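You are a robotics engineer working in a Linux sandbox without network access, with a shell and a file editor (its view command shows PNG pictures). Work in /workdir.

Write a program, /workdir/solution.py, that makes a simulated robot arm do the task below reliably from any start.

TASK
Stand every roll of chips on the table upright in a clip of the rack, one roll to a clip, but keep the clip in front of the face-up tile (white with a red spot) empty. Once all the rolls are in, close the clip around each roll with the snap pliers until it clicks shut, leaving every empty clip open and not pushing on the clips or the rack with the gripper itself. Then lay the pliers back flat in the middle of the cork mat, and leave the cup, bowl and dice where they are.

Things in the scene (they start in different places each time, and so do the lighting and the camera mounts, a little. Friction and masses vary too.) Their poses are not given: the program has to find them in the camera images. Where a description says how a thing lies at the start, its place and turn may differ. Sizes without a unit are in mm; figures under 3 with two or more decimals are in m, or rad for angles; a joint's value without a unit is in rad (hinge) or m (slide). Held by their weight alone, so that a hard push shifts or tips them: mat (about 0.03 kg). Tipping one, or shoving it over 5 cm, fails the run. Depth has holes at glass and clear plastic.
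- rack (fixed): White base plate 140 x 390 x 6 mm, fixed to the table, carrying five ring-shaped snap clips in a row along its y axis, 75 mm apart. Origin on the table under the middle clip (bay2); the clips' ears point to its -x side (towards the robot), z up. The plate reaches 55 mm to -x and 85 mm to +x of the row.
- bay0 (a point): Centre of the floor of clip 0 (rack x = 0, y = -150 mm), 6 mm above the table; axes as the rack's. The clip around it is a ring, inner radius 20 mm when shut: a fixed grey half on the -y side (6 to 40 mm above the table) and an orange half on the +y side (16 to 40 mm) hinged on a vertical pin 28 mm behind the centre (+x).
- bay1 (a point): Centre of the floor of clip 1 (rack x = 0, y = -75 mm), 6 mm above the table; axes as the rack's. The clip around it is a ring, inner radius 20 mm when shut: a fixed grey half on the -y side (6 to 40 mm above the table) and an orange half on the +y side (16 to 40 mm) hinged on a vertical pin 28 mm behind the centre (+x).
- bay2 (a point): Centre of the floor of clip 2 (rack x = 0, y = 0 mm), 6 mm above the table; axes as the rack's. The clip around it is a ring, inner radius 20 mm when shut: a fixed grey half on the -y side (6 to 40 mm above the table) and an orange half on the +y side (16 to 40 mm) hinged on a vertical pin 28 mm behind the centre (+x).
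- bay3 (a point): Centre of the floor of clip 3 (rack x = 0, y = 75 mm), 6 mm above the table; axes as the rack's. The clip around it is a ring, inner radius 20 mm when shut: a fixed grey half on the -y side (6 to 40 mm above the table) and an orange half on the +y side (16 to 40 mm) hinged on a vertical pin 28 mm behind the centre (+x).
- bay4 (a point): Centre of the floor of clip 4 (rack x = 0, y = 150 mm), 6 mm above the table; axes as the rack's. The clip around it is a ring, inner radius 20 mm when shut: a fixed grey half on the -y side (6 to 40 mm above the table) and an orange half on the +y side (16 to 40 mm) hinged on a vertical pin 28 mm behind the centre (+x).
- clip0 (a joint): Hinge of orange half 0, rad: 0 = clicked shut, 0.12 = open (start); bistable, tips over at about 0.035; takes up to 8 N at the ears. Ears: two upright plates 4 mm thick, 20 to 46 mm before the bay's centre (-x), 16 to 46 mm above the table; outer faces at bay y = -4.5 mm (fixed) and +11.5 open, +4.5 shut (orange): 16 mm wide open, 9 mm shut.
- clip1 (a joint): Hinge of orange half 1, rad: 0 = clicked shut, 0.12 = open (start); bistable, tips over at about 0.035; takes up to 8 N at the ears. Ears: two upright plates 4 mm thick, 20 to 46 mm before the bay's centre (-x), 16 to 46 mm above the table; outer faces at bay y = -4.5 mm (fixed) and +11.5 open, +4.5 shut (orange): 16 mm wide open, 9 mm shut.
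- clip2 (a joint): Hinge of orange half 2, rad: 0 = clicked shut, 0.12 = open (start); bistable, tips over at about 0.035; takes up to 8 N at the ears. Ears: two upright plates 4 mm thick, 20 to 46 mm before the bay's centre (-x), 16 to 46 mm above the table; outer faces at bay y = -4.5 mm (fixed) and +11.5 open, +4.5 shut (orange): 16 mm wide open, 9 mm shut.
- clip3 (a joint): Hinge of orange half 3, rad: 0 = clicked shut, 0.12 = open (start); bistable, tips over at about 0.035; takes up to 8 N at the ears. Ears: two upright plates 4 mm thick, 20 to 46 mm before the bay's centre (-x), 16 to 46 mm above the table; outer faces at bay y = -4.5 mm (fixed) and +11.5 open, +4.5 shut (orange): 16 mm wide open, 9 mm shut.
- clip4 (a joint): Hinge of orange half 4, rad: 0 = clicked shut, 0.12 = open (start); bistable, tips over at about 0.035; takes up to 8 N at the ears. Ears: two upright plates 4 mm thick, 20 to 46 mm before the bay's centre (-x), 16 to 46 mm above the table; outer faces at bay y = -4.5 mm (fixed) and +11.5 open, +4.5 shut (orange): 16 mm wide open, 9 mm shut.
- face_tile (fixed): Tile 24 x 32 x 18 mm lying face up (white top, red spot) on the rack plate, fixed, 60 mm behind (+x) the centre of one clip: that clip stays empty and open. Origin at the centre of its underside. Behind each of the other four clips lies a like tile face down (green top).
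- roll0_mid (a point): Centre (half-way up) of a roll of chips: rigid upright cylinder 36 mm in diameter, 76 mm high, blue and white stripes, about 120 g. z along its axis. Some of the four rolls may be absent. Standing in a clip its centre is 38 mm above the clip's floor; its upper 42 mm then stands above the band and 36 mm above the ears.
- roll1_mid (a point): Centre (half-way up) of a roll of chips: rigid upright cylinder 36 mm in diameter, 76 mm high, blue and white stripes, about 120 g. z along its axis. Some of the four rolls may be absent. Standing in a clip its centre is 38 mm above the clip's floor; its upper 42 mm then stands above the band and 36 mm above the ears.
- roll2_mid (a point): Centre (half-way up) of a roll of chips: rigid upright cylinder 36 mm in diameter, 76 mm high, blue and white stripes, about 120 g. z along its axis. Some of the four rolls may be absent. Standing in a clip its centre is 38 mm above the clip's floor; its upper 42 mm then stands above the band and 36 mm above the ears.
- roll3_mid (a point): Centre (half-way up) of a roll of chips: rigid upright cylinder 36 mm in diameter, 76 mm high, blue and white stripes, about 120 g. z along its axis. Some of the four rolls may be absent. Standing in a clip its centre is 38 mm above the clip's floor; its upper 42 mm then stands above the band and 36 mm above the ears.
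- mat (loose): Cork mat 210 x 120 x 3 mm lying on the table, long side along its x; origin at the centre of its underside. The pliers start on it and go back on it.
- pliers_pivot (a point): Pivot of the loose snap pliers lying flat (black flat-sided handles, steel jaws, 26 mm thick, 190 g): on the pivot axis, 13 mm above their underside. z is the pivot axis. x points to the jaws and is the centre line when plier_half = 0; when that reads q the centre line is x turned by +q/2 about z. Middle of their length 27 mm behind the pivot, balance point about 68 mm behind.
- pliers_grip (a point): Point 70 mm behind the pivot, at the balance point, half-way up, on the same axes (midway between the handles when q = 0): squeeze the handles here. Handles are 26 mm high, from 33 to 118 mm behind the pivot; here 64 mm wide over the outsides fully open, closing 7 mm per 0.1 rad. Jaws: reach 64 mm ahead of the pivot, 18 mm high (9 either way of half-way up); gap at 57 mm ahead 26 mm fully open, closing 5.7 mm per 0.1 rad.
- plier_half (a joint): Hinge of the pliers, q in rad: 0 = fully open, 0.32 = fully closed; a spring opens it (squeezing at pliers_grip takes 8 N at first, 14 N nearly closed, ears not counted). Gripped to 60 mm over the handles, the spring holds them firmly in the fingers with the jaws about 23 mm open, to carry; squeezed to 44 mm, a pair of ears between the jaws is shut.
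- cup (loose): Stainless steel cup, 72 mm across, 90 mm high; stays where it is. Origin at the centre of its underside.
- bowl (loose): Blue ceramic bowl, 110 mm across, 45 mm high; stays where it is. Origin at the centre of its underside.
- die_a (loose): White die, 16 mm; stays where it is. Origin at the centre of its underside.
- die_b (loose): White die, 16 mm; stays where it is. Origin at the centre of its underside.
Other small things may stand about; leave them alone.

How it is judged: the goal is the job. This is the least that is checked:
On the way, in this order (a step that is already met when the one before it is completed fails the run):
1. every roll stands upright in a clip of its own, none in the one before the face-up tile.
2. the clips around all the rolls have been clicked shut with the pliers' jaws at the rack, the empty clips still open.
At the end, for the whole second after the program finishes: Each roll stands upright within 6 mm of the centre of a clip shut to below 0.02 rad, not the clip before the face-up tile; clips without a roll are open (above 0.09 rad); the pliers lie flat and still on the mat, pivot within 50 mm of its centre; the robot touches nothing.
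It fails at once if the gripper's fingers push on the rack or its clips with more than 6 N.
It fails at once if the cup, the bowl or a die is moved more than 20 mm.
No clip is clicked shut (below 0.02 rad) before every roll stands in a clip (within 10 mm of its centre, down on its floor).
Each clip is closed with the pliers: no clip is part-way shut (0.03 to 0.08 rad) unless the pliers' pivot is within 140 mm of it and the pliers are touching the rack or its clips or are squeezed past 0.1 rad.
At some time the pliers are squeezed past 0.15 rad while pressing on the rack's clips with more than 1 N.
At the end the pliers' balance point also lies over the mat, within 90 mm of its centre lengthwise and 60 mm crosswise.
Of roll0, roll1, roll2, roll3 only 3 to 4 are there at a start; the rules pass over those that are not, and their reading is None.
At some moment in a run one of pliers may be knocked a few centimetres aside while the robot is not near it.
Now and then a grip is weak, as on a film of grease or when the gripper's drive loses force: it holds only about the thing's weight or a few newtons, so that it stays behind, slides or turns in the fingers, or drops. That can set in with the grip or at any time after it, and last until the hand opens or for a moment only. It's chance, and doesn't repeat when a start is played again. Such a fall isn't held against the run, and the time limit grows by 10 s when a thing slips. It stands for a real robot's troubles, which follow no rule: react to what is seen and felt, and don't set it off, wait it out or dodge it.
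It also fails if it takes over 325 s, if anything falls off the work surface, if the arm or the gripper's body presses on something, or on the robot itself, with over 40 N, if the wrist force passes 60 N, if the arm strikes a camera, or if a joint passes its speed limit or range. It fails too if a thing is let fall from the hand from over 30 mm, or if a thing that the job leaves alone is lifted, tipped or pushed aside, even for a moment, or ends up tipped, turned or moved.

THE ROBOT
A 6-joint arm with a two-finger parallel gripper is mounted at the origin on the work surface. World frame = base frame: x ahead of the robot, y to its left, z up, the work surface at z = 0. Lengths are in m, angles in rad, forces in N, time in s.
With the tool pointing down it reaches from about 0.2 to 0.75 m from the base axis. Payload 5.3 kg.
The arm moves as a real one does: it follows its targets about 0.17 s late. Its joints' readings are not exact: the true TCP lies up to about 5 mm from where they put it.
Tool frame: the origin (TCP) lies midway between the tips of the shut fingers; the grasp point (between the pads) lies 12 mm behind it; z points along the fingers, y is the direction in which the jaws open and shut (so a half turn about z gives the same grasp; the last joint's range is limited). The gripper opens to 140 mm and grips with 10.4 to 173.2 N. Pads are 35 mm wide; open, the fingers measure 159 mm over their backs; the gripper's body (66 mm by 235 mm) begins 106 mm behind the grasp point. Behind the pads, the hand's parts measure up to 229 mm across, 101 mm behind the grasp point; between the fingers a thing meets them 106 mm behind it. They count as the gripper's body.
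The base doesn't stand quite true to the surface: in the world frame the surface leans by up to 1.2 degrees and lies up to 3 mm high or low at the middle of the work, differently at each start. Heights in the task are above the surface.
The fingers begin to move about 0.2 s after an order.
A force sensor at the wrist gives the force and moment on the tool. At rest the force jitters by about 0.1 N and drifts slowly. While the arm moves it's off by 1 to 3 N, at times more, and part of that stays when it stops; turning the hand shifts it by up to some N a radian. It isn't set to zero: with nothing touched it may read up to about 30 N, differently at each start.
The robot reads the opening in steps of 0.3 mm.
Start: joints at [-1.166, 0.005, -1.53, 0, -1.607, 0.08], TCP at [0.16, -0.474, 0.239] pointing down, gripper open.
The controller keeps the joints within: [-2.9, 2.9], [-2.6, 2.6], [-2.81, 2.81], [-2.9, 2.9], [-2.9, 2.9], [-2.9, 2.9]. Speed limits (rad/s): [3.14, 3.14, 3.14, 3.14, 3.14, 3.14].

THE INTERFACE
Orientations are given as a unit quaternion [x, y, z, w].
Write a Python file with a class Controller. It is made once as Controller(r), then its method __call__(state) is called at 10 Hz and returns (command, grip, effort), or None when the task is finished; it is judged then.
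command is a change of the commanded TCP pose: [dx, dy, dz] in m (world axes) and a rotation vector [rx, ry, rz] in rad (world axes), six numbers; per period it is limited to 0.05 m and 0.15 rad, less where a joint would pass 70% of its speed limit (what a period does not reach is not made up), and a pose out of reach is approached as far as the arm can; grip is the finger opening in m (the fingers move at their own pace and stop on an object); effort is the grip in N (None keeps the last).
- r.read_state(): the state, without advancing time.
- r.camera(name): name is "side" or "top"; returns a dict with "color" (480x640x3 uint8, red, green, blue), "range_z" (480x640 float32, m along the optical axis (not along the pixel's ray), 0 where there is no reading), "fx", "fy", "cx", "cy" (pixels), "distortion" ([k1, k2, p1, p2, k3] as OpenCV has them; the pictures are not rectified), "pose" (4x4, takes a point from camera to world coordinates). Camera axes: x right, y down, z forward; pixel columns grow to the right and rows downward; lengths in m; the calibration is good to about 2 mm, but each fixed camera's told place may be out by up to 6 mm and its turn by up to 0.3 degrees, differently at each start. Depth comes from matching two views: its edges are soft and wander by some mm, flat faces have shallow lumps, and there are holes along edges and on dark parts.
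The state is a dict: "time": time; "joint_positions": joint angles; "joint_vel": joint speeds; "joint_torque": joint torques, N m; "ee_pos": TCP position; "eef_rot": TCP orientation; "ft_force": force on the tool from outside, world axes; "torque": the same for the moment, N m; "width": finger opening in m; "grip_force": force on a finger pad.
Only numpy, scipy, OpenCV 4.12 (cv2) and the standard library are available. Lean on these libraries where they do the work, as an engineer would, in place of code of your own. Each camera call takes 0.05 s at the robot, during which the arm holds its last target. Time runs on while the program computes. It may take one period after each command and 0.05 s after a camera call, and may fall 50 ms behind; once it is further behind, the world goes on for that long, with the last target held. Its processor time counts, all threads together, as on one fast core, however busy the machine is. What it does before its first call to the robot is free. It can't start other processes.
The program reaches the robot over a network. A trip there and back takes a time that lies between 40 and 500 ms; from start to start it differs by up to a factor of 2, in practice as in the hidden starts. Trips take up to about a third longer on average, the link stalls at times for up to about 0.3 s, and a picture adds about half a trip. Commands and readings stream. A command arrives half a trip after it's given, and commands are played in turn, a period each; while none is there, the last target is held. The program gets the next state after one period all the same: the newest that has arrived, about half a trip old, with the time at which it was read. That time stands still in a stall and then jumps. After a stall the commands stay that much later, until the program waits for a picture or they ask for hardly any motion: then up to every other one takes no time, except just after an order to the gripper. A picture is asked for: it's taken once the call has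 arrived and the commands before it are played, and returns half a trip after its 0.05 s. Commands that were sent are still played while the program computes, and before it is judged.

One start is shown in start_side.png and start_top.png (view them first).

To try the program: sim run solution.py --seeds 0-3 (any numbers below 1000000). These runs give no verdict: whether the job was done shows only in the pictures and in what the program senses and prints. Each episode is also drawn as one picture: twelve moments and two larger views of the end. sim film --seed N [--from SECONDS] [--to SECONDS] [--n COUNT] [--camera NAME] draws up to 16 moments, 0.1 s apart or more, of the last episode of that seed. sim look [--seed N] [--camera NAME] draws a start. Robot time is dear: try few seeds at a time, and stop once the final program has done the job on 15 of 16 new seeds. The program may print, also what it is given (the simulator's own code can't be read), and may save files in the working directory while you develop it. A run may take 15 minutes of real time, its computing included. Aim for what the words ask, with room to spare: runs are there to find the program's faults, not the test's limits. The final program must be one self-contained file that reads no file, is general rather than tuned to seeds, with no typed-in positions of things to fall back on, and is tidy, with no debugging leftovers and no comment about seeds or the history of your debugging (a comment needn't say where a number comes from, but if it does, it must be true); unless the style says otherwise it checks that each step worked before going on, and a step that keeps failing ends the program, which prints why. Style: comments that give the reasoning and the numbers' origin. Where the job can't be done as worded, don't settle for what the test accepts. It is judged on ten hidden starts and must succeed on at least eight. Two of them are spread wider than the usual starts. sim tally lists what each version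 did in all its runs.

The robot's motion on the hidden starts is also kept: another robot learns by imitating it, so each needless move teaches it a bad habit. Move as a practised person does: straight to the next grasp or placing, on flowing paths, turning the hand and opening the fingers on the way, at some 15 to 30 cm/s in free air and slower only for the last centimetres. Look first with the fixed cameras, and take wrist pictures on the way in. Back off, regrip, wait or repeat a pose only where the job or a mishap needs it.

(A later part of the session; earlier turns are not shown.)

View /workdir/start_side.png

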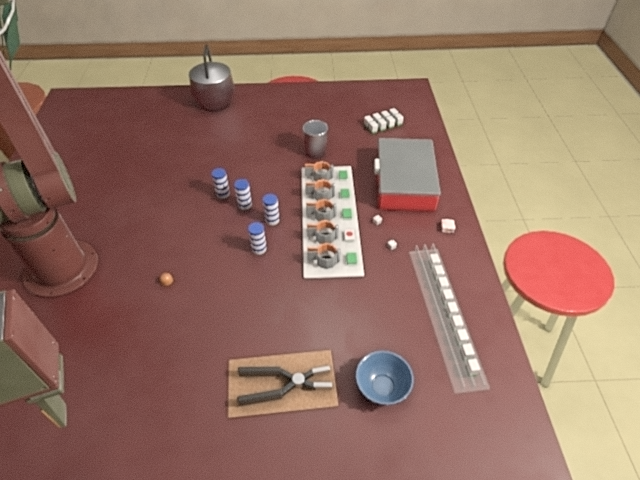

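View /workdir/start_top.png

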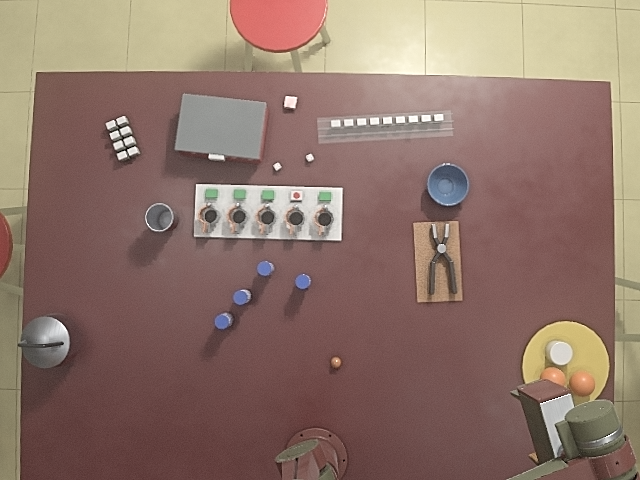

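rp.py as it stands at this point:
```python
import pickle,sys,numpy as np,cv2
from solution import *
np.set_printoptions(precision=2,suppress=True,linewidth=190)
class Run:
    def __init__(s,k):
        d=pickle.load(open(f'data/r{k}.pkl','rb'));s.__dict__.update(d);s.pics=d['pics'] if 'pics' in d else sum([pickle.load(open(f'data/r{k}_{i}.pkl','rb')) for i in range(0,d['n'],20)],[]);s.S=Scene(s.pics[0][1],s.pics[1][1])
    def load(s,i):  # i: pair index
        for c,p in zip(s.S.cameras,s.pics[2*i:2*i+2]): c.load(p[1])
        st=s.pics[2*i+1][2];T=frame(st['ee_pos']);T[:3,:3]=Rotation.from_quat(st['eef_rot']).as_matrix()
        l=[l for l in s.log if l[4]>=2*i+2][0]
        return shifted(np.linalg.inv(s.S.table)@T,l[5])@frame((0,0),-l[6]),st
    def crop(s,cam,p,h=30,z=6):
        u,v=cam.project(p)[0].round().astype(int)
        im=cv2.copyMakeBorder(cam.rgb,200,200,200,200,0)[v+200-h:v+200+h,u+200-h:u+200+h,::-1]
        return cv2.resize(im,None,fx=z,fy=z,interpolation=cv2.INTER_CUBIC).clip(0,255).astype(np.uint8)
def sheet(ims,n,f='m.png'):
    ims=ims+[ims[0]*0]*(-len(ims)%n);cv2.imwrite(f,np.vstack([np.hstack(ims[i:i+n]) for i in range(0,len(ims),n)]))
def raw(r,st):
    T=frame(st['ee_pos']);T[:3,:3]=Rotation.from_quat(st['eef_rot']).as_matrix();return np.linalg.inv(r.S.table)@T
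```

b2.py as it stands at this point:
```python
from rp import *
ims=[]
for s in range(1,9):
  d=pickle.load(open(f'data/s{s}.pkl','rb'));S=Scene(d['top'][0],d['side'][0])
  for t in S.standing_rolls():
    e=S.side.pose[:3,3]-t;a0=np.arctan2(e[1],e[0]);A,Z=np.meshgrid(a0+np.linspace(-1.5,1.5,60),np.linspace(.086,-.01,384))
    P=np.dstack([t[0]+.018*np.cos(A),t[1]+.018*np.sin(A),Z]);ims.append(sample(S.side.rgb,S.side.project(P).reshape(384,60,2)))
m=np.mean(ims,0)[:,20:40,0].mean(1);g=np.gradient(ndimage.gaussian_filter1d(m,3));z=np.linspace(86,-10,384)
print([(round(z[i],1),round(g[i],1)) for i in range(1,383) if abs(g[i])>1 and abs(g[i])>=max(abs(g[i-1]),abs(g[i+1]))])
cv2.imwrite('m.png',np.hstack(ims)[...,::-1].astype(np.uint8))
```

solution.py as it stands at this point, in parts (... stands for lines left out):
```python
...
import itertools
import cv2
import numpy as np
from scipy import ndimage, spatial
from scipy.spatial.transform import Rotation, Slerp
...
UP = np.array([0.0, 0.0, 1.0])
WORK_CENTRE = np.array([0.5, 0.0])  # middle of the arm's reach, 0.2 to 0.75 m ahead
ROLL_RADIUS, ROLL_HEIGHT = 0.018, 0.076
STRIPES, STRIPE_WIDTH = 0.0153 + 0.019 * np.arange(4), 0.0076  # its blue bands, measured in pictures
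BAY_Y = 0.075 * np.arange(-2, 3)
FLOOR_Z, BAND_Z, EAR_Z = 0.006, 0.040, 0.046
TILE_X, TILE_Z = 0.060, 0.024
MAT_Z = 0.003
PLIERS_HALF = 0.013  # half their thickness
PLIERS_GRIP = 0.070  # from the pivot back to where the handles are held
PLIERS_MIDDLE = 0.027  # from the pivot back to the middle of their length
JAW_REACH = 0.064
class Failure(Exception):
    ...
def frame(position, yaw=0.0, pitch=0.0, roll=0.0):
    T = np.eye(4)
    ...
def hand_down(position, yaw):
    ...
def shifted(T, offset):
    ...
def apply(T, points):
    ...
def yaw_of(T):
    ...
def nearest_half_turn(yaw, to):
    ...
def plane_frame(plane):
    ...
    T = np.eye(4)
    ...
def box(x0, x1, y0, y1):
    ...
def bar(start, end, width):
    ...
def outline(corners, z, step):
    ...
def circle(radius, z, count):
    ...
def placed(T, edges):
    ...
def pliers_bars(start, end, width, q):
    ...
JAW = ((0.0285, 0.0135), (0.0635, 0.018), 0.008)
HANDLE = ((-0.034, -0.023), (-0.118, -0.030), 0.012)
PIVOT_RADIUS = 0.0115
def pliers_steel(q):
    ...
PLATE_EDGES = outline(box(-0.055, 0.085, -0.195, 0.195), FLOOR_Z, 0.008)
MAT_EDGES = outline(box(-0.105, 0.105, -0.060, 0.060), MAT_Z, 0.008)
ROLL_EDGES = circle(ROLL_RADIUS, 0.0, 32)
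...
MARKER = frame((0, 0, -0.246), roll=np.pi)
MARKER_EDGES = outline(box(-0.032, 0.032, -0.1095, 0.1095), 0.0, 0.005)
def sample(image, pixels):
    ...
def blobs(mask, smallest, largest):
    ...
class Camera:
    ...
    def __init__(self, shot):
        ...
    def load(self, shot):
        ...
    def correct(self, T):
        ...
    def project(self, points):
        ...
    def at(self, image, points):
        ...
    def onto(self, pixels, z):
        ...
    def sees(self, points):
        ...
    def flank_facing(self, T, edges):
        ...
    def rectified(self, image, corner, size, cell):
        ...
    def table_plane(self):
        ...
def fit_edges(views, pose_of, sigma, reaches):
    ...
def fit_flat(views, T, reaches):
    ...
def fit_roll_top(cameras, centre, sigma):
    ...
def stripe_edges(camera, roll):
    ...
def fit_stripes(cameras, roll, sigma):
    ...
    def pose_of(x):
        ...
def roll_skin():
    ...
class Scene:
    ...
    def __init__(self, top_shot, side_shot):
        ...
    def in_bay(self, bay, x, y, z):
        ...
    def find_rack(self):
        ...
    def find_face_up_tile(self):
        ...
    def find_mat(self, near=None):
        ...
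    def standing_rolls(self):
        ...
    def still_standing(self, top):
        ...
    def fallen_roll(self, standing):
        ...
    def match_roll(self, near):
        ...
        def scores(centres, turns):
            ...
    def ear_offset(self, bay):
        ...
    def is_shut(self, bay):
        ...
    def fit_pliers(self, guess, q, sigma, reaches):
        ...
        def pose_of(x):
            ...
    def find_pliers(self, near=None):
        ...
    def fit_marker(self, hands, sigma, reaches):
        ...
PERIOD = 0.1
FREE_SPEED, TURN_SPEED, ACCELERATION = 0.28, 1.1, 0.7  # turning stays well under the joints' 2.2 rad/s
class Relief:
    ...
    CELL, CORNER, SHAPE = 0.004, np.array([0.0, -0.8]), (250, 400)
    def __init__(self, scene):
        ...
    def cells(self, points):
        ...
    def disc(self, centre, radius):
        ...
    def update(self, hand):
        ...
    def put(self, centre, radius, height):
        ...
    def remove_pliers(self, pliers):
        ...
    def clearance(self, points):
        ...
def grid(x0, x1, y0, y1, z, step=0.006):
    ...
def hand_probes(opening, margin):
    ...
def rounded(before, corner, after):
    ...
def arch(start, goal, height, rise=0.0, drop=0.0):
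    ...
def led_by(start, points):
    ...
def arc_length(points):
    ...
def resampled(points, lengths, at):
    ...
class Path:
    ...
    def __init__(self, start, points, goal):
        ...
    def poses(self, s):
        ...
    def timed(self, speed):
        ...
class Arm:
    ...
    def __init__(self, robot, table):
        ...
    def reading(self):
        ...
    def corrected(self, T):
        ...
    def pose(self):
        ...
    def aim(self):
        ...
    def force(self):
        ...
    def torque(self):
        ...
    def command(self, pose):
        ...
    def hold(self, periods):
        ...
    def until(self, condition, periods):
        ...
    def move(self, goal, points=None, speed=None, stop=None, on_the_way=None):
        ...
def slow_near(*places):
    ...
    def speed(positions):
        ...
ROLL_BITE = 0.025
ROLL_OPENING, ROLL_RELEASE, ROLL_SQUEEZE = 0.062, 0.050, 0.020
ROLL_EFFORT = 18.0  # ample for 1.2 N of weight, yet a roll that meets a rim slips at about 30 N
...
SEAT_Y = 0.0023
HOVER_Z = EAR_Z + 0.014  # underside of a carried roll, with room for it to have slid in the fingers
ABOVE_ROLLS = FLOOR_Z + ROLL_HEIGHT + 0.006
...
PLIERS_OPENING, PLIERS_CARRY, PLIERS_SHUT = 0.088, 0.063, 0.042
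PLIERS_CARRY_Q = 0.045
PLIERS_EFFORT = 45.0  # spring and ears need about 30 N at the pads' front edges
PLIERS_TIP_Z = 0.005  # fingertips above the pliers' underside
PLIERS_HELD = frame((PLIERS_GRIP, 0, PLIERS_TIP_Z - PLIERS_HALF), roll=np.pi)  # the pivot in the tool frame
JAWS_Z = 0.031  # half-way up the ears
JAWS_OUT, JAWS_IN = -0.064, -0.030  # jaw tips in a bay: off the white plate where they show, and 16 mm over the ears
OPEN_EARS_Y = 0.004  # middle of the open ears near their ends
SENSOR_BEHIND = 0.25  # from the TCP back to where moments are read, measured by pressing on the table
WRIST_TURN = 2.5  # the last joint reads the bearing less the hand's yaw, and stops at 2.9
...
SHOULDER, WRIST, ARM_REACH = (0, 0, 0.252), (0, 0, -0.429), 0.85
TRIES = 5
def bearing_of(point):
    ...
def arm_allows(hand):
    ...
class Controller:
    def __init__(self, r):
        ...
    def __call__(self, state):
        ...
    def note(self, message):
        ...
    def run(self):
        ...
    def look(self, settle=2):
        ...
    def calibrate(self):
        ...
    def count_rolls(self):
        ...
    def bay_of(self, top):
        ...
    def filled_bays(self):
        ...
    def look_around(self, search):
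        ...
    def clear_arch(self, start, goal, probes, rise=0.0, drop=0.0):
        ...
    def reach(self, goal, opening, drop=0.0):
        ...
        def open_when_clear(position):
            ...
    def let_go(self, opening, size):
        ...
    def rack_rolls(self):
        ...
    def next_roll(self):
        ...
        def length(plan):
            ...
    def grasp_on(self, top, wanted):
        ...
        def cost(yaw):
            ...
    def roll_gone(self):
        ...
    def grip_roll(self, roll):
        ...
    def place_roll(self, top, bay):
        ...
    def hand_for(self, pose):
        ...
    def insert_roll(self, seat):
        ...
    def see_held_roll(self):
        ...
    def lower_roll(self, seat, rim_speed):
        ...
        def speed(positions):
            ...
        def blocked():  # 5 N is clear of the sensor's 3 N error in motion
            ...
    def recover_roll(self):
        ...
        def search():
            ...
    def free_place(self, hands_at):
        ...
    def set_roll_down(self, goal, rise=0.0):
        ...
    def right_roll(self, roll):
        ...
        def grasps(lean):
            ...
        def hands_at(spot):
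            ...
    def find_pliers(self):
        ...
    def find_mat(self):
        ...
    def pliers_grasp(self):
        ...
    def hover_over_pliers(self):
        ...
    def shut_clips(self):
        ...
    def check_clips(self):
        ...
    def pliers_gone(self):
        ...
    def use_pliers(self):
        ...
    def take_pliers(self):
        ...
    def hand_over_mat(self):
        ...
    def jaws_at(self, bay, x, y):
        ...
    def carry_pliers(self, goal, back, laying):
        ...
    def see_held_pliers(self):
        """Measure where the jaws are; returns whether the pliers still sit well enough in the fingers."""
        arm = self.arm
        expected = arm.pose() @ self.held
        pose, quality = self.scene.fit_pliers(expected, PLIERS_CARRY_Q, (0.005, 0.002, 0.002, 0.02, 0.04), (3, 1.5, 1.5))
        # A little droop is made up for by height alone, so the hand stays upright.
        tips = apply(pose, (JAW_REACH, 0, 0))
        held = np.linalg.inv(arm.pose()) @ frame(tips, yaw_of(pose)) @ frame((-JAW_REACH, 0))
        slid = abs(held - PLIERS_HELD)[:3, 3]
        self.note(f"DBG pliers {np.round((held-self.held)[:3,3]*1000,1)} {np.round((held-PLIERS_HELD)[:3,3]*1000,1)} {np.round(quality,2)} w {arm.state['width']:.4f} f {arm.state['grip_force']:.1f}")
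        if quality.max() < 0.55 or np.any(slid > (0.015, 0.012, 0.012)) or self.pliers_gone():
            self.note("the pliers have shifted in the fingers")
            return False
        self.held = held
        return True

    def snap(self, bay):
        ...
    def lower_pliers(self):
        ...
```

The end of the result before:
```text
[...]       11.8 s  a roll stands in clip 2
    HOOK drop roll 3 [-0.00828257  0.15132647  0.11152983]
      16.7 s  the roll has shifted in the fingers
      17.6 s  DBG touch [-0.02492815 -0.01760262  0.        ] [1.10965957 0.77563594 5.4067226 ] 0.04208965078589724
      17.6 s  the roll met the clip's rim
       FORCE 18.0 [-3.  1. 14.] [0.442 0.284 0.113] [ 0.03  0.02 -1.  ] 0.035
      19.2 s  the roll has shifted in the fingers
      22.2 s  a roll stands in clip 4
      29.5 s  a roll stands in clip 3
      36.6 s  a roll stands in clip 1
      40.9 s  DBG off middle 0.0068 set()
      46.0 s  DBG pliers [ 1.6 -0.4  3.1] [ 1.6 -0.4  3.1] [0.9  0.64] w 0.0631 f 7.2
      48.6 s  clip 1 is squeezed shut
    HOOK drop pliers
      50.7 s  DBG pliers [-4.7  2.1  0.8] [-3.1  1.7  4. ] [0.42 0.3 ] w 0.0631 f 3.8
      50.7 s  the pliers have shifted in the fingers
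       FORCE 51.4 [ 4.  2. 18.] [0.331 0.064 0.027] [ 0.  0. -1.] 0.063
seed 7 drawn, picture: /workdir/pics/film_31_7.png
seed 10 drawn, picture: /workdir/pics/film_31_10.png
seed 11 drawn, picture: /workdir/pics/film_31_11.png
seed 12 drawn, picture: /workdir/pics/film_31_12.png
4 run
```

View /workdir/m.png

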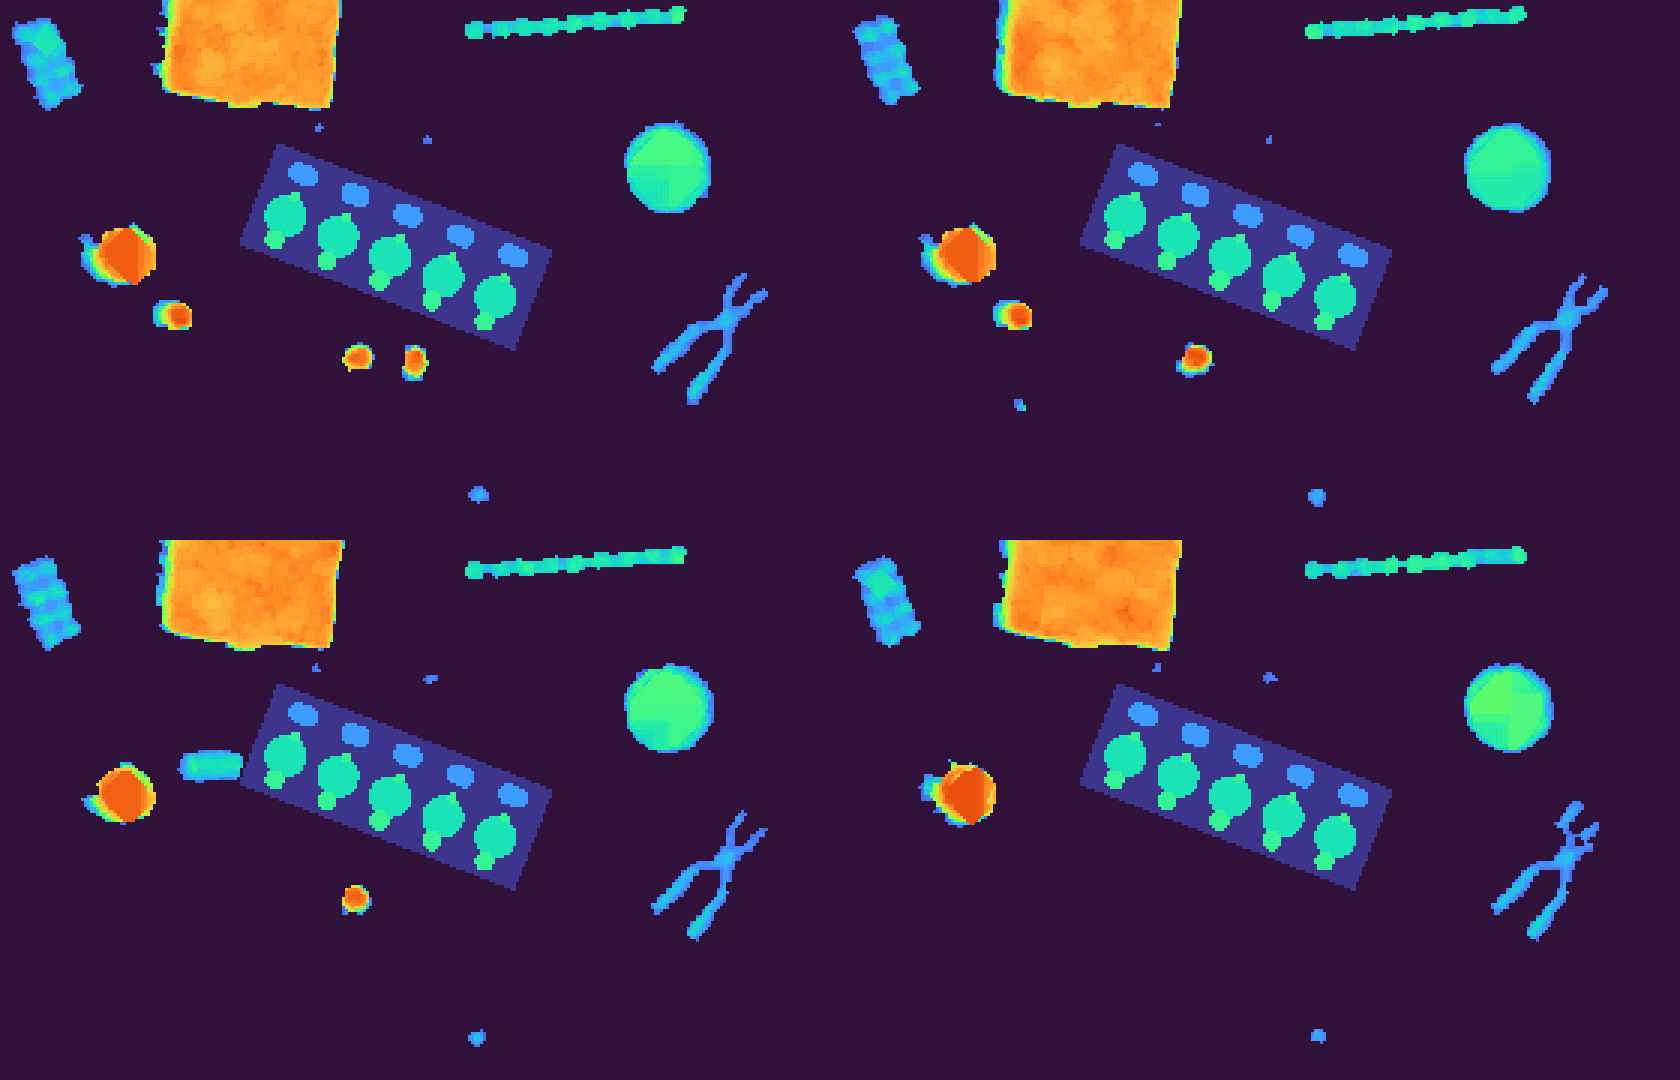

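```bash
cd /workdir; cat > b8.py <<'E'
from rp import *
ims=[]
for k in sys.argv[1:]:
    r=Run(k);S=r.S;Ri=np.linalg.inv(S.rack)
    for n in r.notes:
        if 'DBG pliers' in n[2]:
            T,st=r.load(n[1]//2-1);i=n[0]
            # find end of advance
            j=next((j for j in range(i,min(i+20,len(r.log))) if r.log[j][3]<.0605),None)
            if j is None: continue
            g=r.log[j-1][1];tip=apply(g,(.134,0,0));b=np.argmin(abs(BAY_Y-apply(Ri,tip)[1]))
            held=np.linalg.inv(g)@S.rack@frame((-.03,BAY_Y[b]+.004,.031))
            tr=np.array([(Ri@l[2]@held)[:3,3]-(0,BAY_Y[b],0) for l in r.log[i:j+10]])*1000
            m=np.argmax(tr[:,0]>-47);F=np.array([Ri[:3,:3]@(l[0]['ft_force']-r.log[i][0]['ft_force']) for l in r.log[i:j+14]])
            sq=np.argmin([l[0]['width'] for l in r.log[i:j+14]])
            print(k,b,'yaw %.2f'%yaw_of(S.rack),'start',tr[0],'at ears',tr[m],'Fmin x %.0f'%F[:m+3,0].min(),'Fsq',F[sq].round(0),'y %.2f'%tip[1],'dyaw %.3f'%(yaw_of(g)-yaw_of(T)))
            im=S.top.rectified(S.top.rgb,S.rack@frame((-.15,BAY_Y[b]+.035,.042),0,0,np.pi),(560,280),.00025)[...,::-1].clip(0,255).astype(np.uint8).copy()
            P=lambda x,y:(int((x+150)*4),int((35-y)*4))
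            for s in(-12.6,12.6): cv2.line(im,P(tr[0,0]-10,tr[0,1]+s),P(tr[0,0],tr[0,1]+s),(0,255,0))
            for y in(-4.5,13.3):cv2.line(im,P(-52,y),P(-46,y),(255,0,0))
            cv2.putText(im,f'{k} {b} {F[:m+3,0].min():.0f} {F[sq,1]:.0f}',(5,20),0,.6,(0,255,255));ims.append(im)
sheet(ims[:15],3)
E
python3 b8.py 54432 47983 46731
cat > b9.py <<'E'
from rp import *
def rng(c,roll):
    e=apply(np.linalg.inv(roll),c.pose[:3,3]);a=np.arctan2(e[1],e[0])
    P=apply(roll,[(.018*np.cos(a+d),.018*np.sin(a+d),z) for d in(-.3,0,.3) for z in np.linspace(.02,.066,12)])
    d=c.at(c.depth,P)-(P-c.pose[:3,3])@c.pose[:3,2];return np.median(d)*1000
E=[]
for s in range(1,9):
  d=pickle.load(open(f'data/s{s}.pkl','rb'));S=Scene(d['top'][0],d['side'][0]);E.append([rng(S.side,frame(t[:2])) for t in S.standing_rolls()])
print([np.round(e,1) for e in E])
for k in sys.argv[1:]:
    r=Run(k);o=[]
    for n in r.notes:
        if 'stands in' in n[2]:
            T,st=r.load(n[1]//2-1);g=r.log[n[0]-2][1];b=int(n[2][-1]);held=np.linalg.inv(g)@frame(r.S.in_bay(b,0,.002,.007));o.append(rng(r.S.side,T@held))
    print(k,np.round(o,1))
E
python3 b9.py 51215 47785 50550 49600 54546 54432 47983 46731
```

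View /workdir/m.png

```text
54432 1 yaw -0.37 start [-58.84   7.1   31.8 ] at ears [-42.05   4.39  30.42] Fmin x -1 Fsq [-10.  -6.   1.] y 0.02 dyaw -0.013
54432 3 yaw -0.37 start [-63.25   3.79  30.01] at ears [-46.06   5.13  30.69] Fmin x -24 Fsq [ -6. -10.  -0.] y 0.16 dyaw -0.000
54432 4 yaw -0.37 start [-70.74   5.26  32.79] at ears [-44.98   4.12  31.46] Fmin x -2 Fsq [-1. -5.  1.] y 0.23 dyaw -0.007
47983 0 yaw 0.18 start [-63.1    6.27  26.69] at ears [-44.2   4.4  31.8] Fmin x -1 Fsq [ 0. -2. -0.] y -0.06 dyaw -0.016
47983 2 yaw 0.18 start [-62.71   2.27  30.61] at ears [-45.26   3.97  31.61] Fmin x -1 Fsq [-7. -8.  0.] y 0.09 dyaw 0.007
47983 3 yaw 0.18 start [-64.54   5.55  30.82] at ears [-42.44   4.93  31.61] Fmin x -0 Fsq [-2. -5.  0.] y 0.16 dyaw -0.008
47983 4 yaw 0.18 start [-63.13   3.97  32.33] at ears [-46.49   5.24  30.03] Fmin x -21 Fsq [-5. -9.  0.] y 0.24 dyaw -0.002
46731 0 yaw 0.35 start [-64.26   4.27  26.21] at ears [-46.04   3.67  31.76] Fmin x -1 Fsq [-1. -3. -1.] y -0.01 dyaw -0.004
46731 1 yaw 0.35 start [-63.25   4.45  27.18] at ears [-45.15   3.88  32.85] Fmin x -2 Fsq [ 1. -1. -1.] y 0.06 dyaw -0.007
46731 2 yaw 0.35 start [-61.47  -0.13  36.79] at ears [-45.58   2.33  30.94] Fmin x -2 Fsq [-7. -8. -2.] y 0.13 dyaw 0.016
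46731 3 yaw 0.35 start [-64.35   5.35  24.79] at ears [-44.37   4.81  31.73] Fmin x -1 Fsq [-8. -8.  0.] y 0.20 dyaw -0.007
[array([ 1.7,  0.9, -1.7]), array([2.2, 1.6, 4.6, 0.7]), array([3.3, 2. , 3.9, 3.6]), array([4.1, 3.1, 0.8]), array([2.6, 0.5, 5.3, 2.6]), array([5.4, 2.3, 4.4, 0.7]), array([3.2, 1.3, 3.7, 0.9]), array([ 3.8,  1.2, -0.7,  4.3])]
51215 [ 0.7 -0.2  2.6]
47785 [-1.1  0.   2.7  2.7]
50550 [-2.7  1.   0.7]
49600 [-2.8  0.2  2.3  0.6]
54546 [ 2.9 -3.  -0.9  1.6]
54432 [-3.2  1.7  2.9]
47983 [ 6.6 -0.3  1.5  4.7]
46731 [3.3 3.3 3.7 2.7]
```

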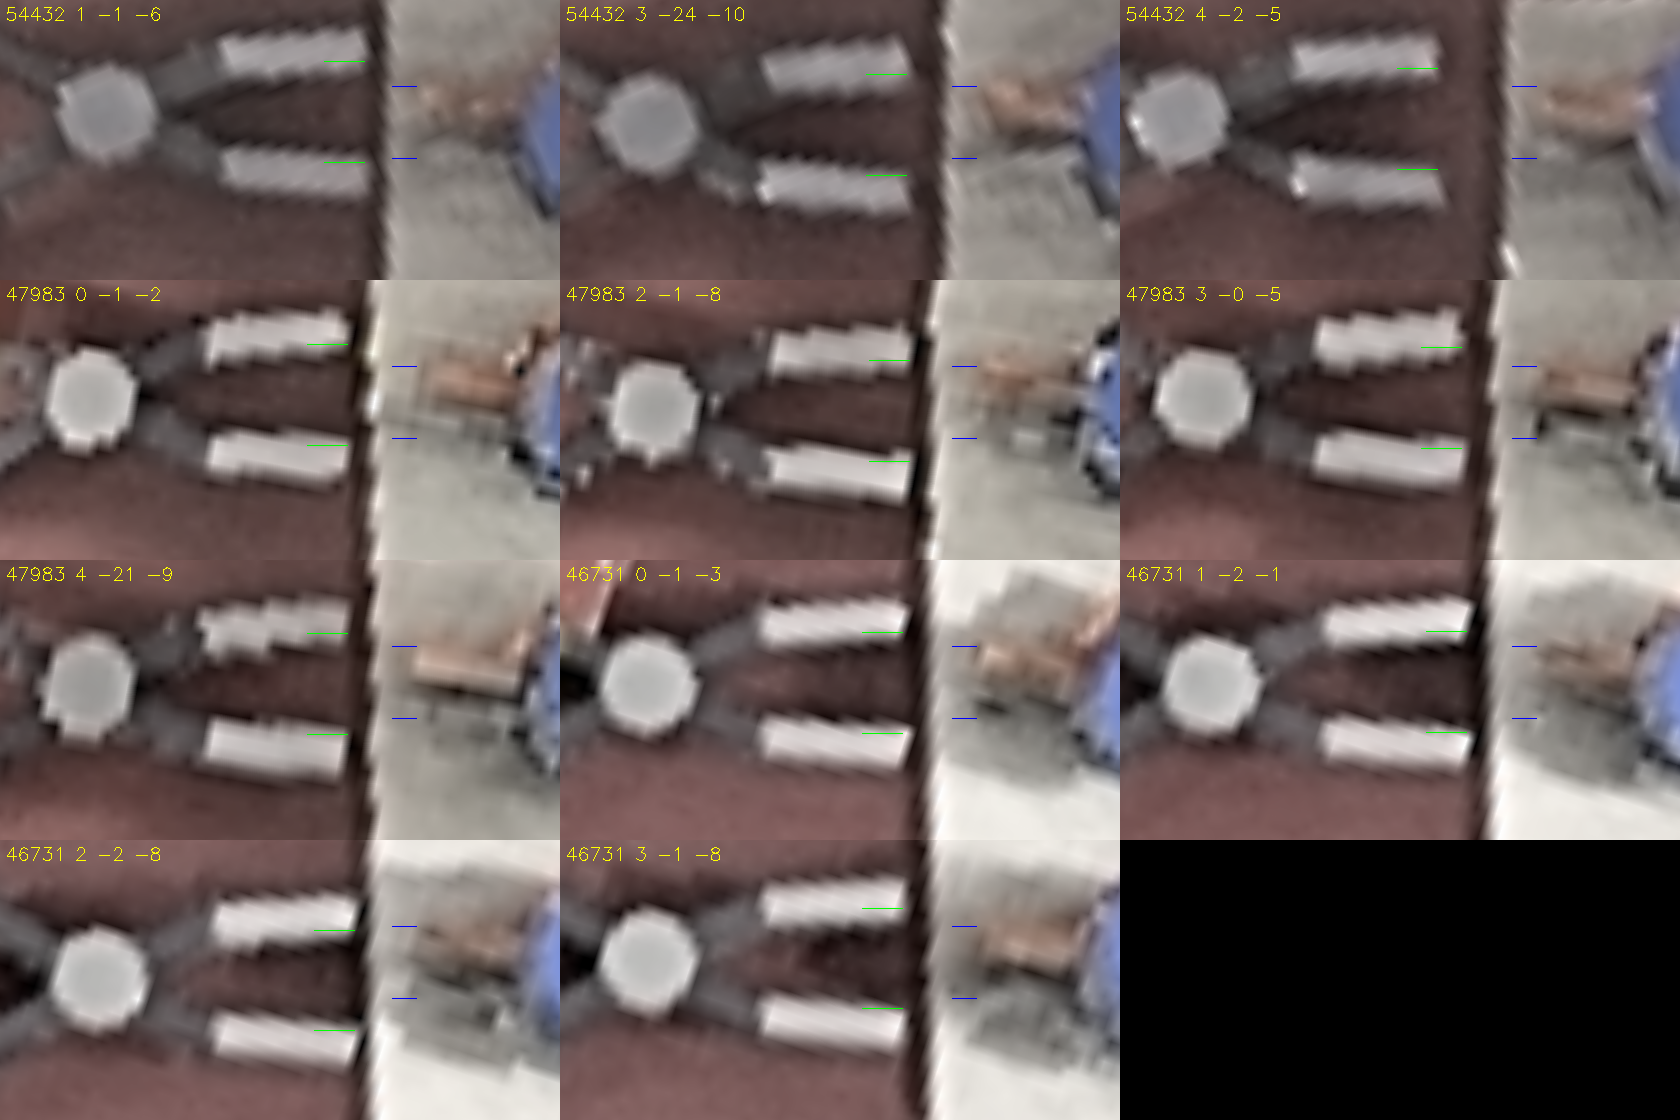

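```bash
cd /workdir; cat > b10.py <<'E'
from rp import *
ims=[]
for k in sys.argv[1:]:
    r=Run(k);S=r.S
    for a,n in enumerate(r.notes):
        if 'roll has shifted' in n[2]:
            T,st=r.load(n[1]//2-1);print(k,r.notes[a-1][2],st['width']);ims.append(r.crop(S.side,T[:3,3]-UP*.015,30,6))
sheet(ims,4)
E
python3 b10.py 54432 47983 46731
```

View /workdir/m.png

```text
54432 DBG held [ -4.7   1.9 -10. ] [ 0.074 -0.033] [0.73 0.9  0.9  0.9 ] 0.035245
54432 DBG held [-6.5  3.3  4.5] [ 0.103 -0.05 ] [0.94 0.84 0.86 0.84] 0.036305
54432 DBG held [-1.4  0.9  0.6] [ 0.041 -0.013] [1.  1.  0.9 0.9] 0.03657
47983 DBG held [ -3.9  -0.9 -19.5] [0.065 0.013] [0.87 0.87 0.97 0.97] 0.035245
47983 DBG held [-2.5 -0.   0.2] [0.039 0.002] [1.   1.   0.89 0.89] 0.035245
46731 DBG held [ -3.3  -3.9 -18. ] [0.057 0.061] [0.68 0.67 0.94 0.94] 0.035245
```

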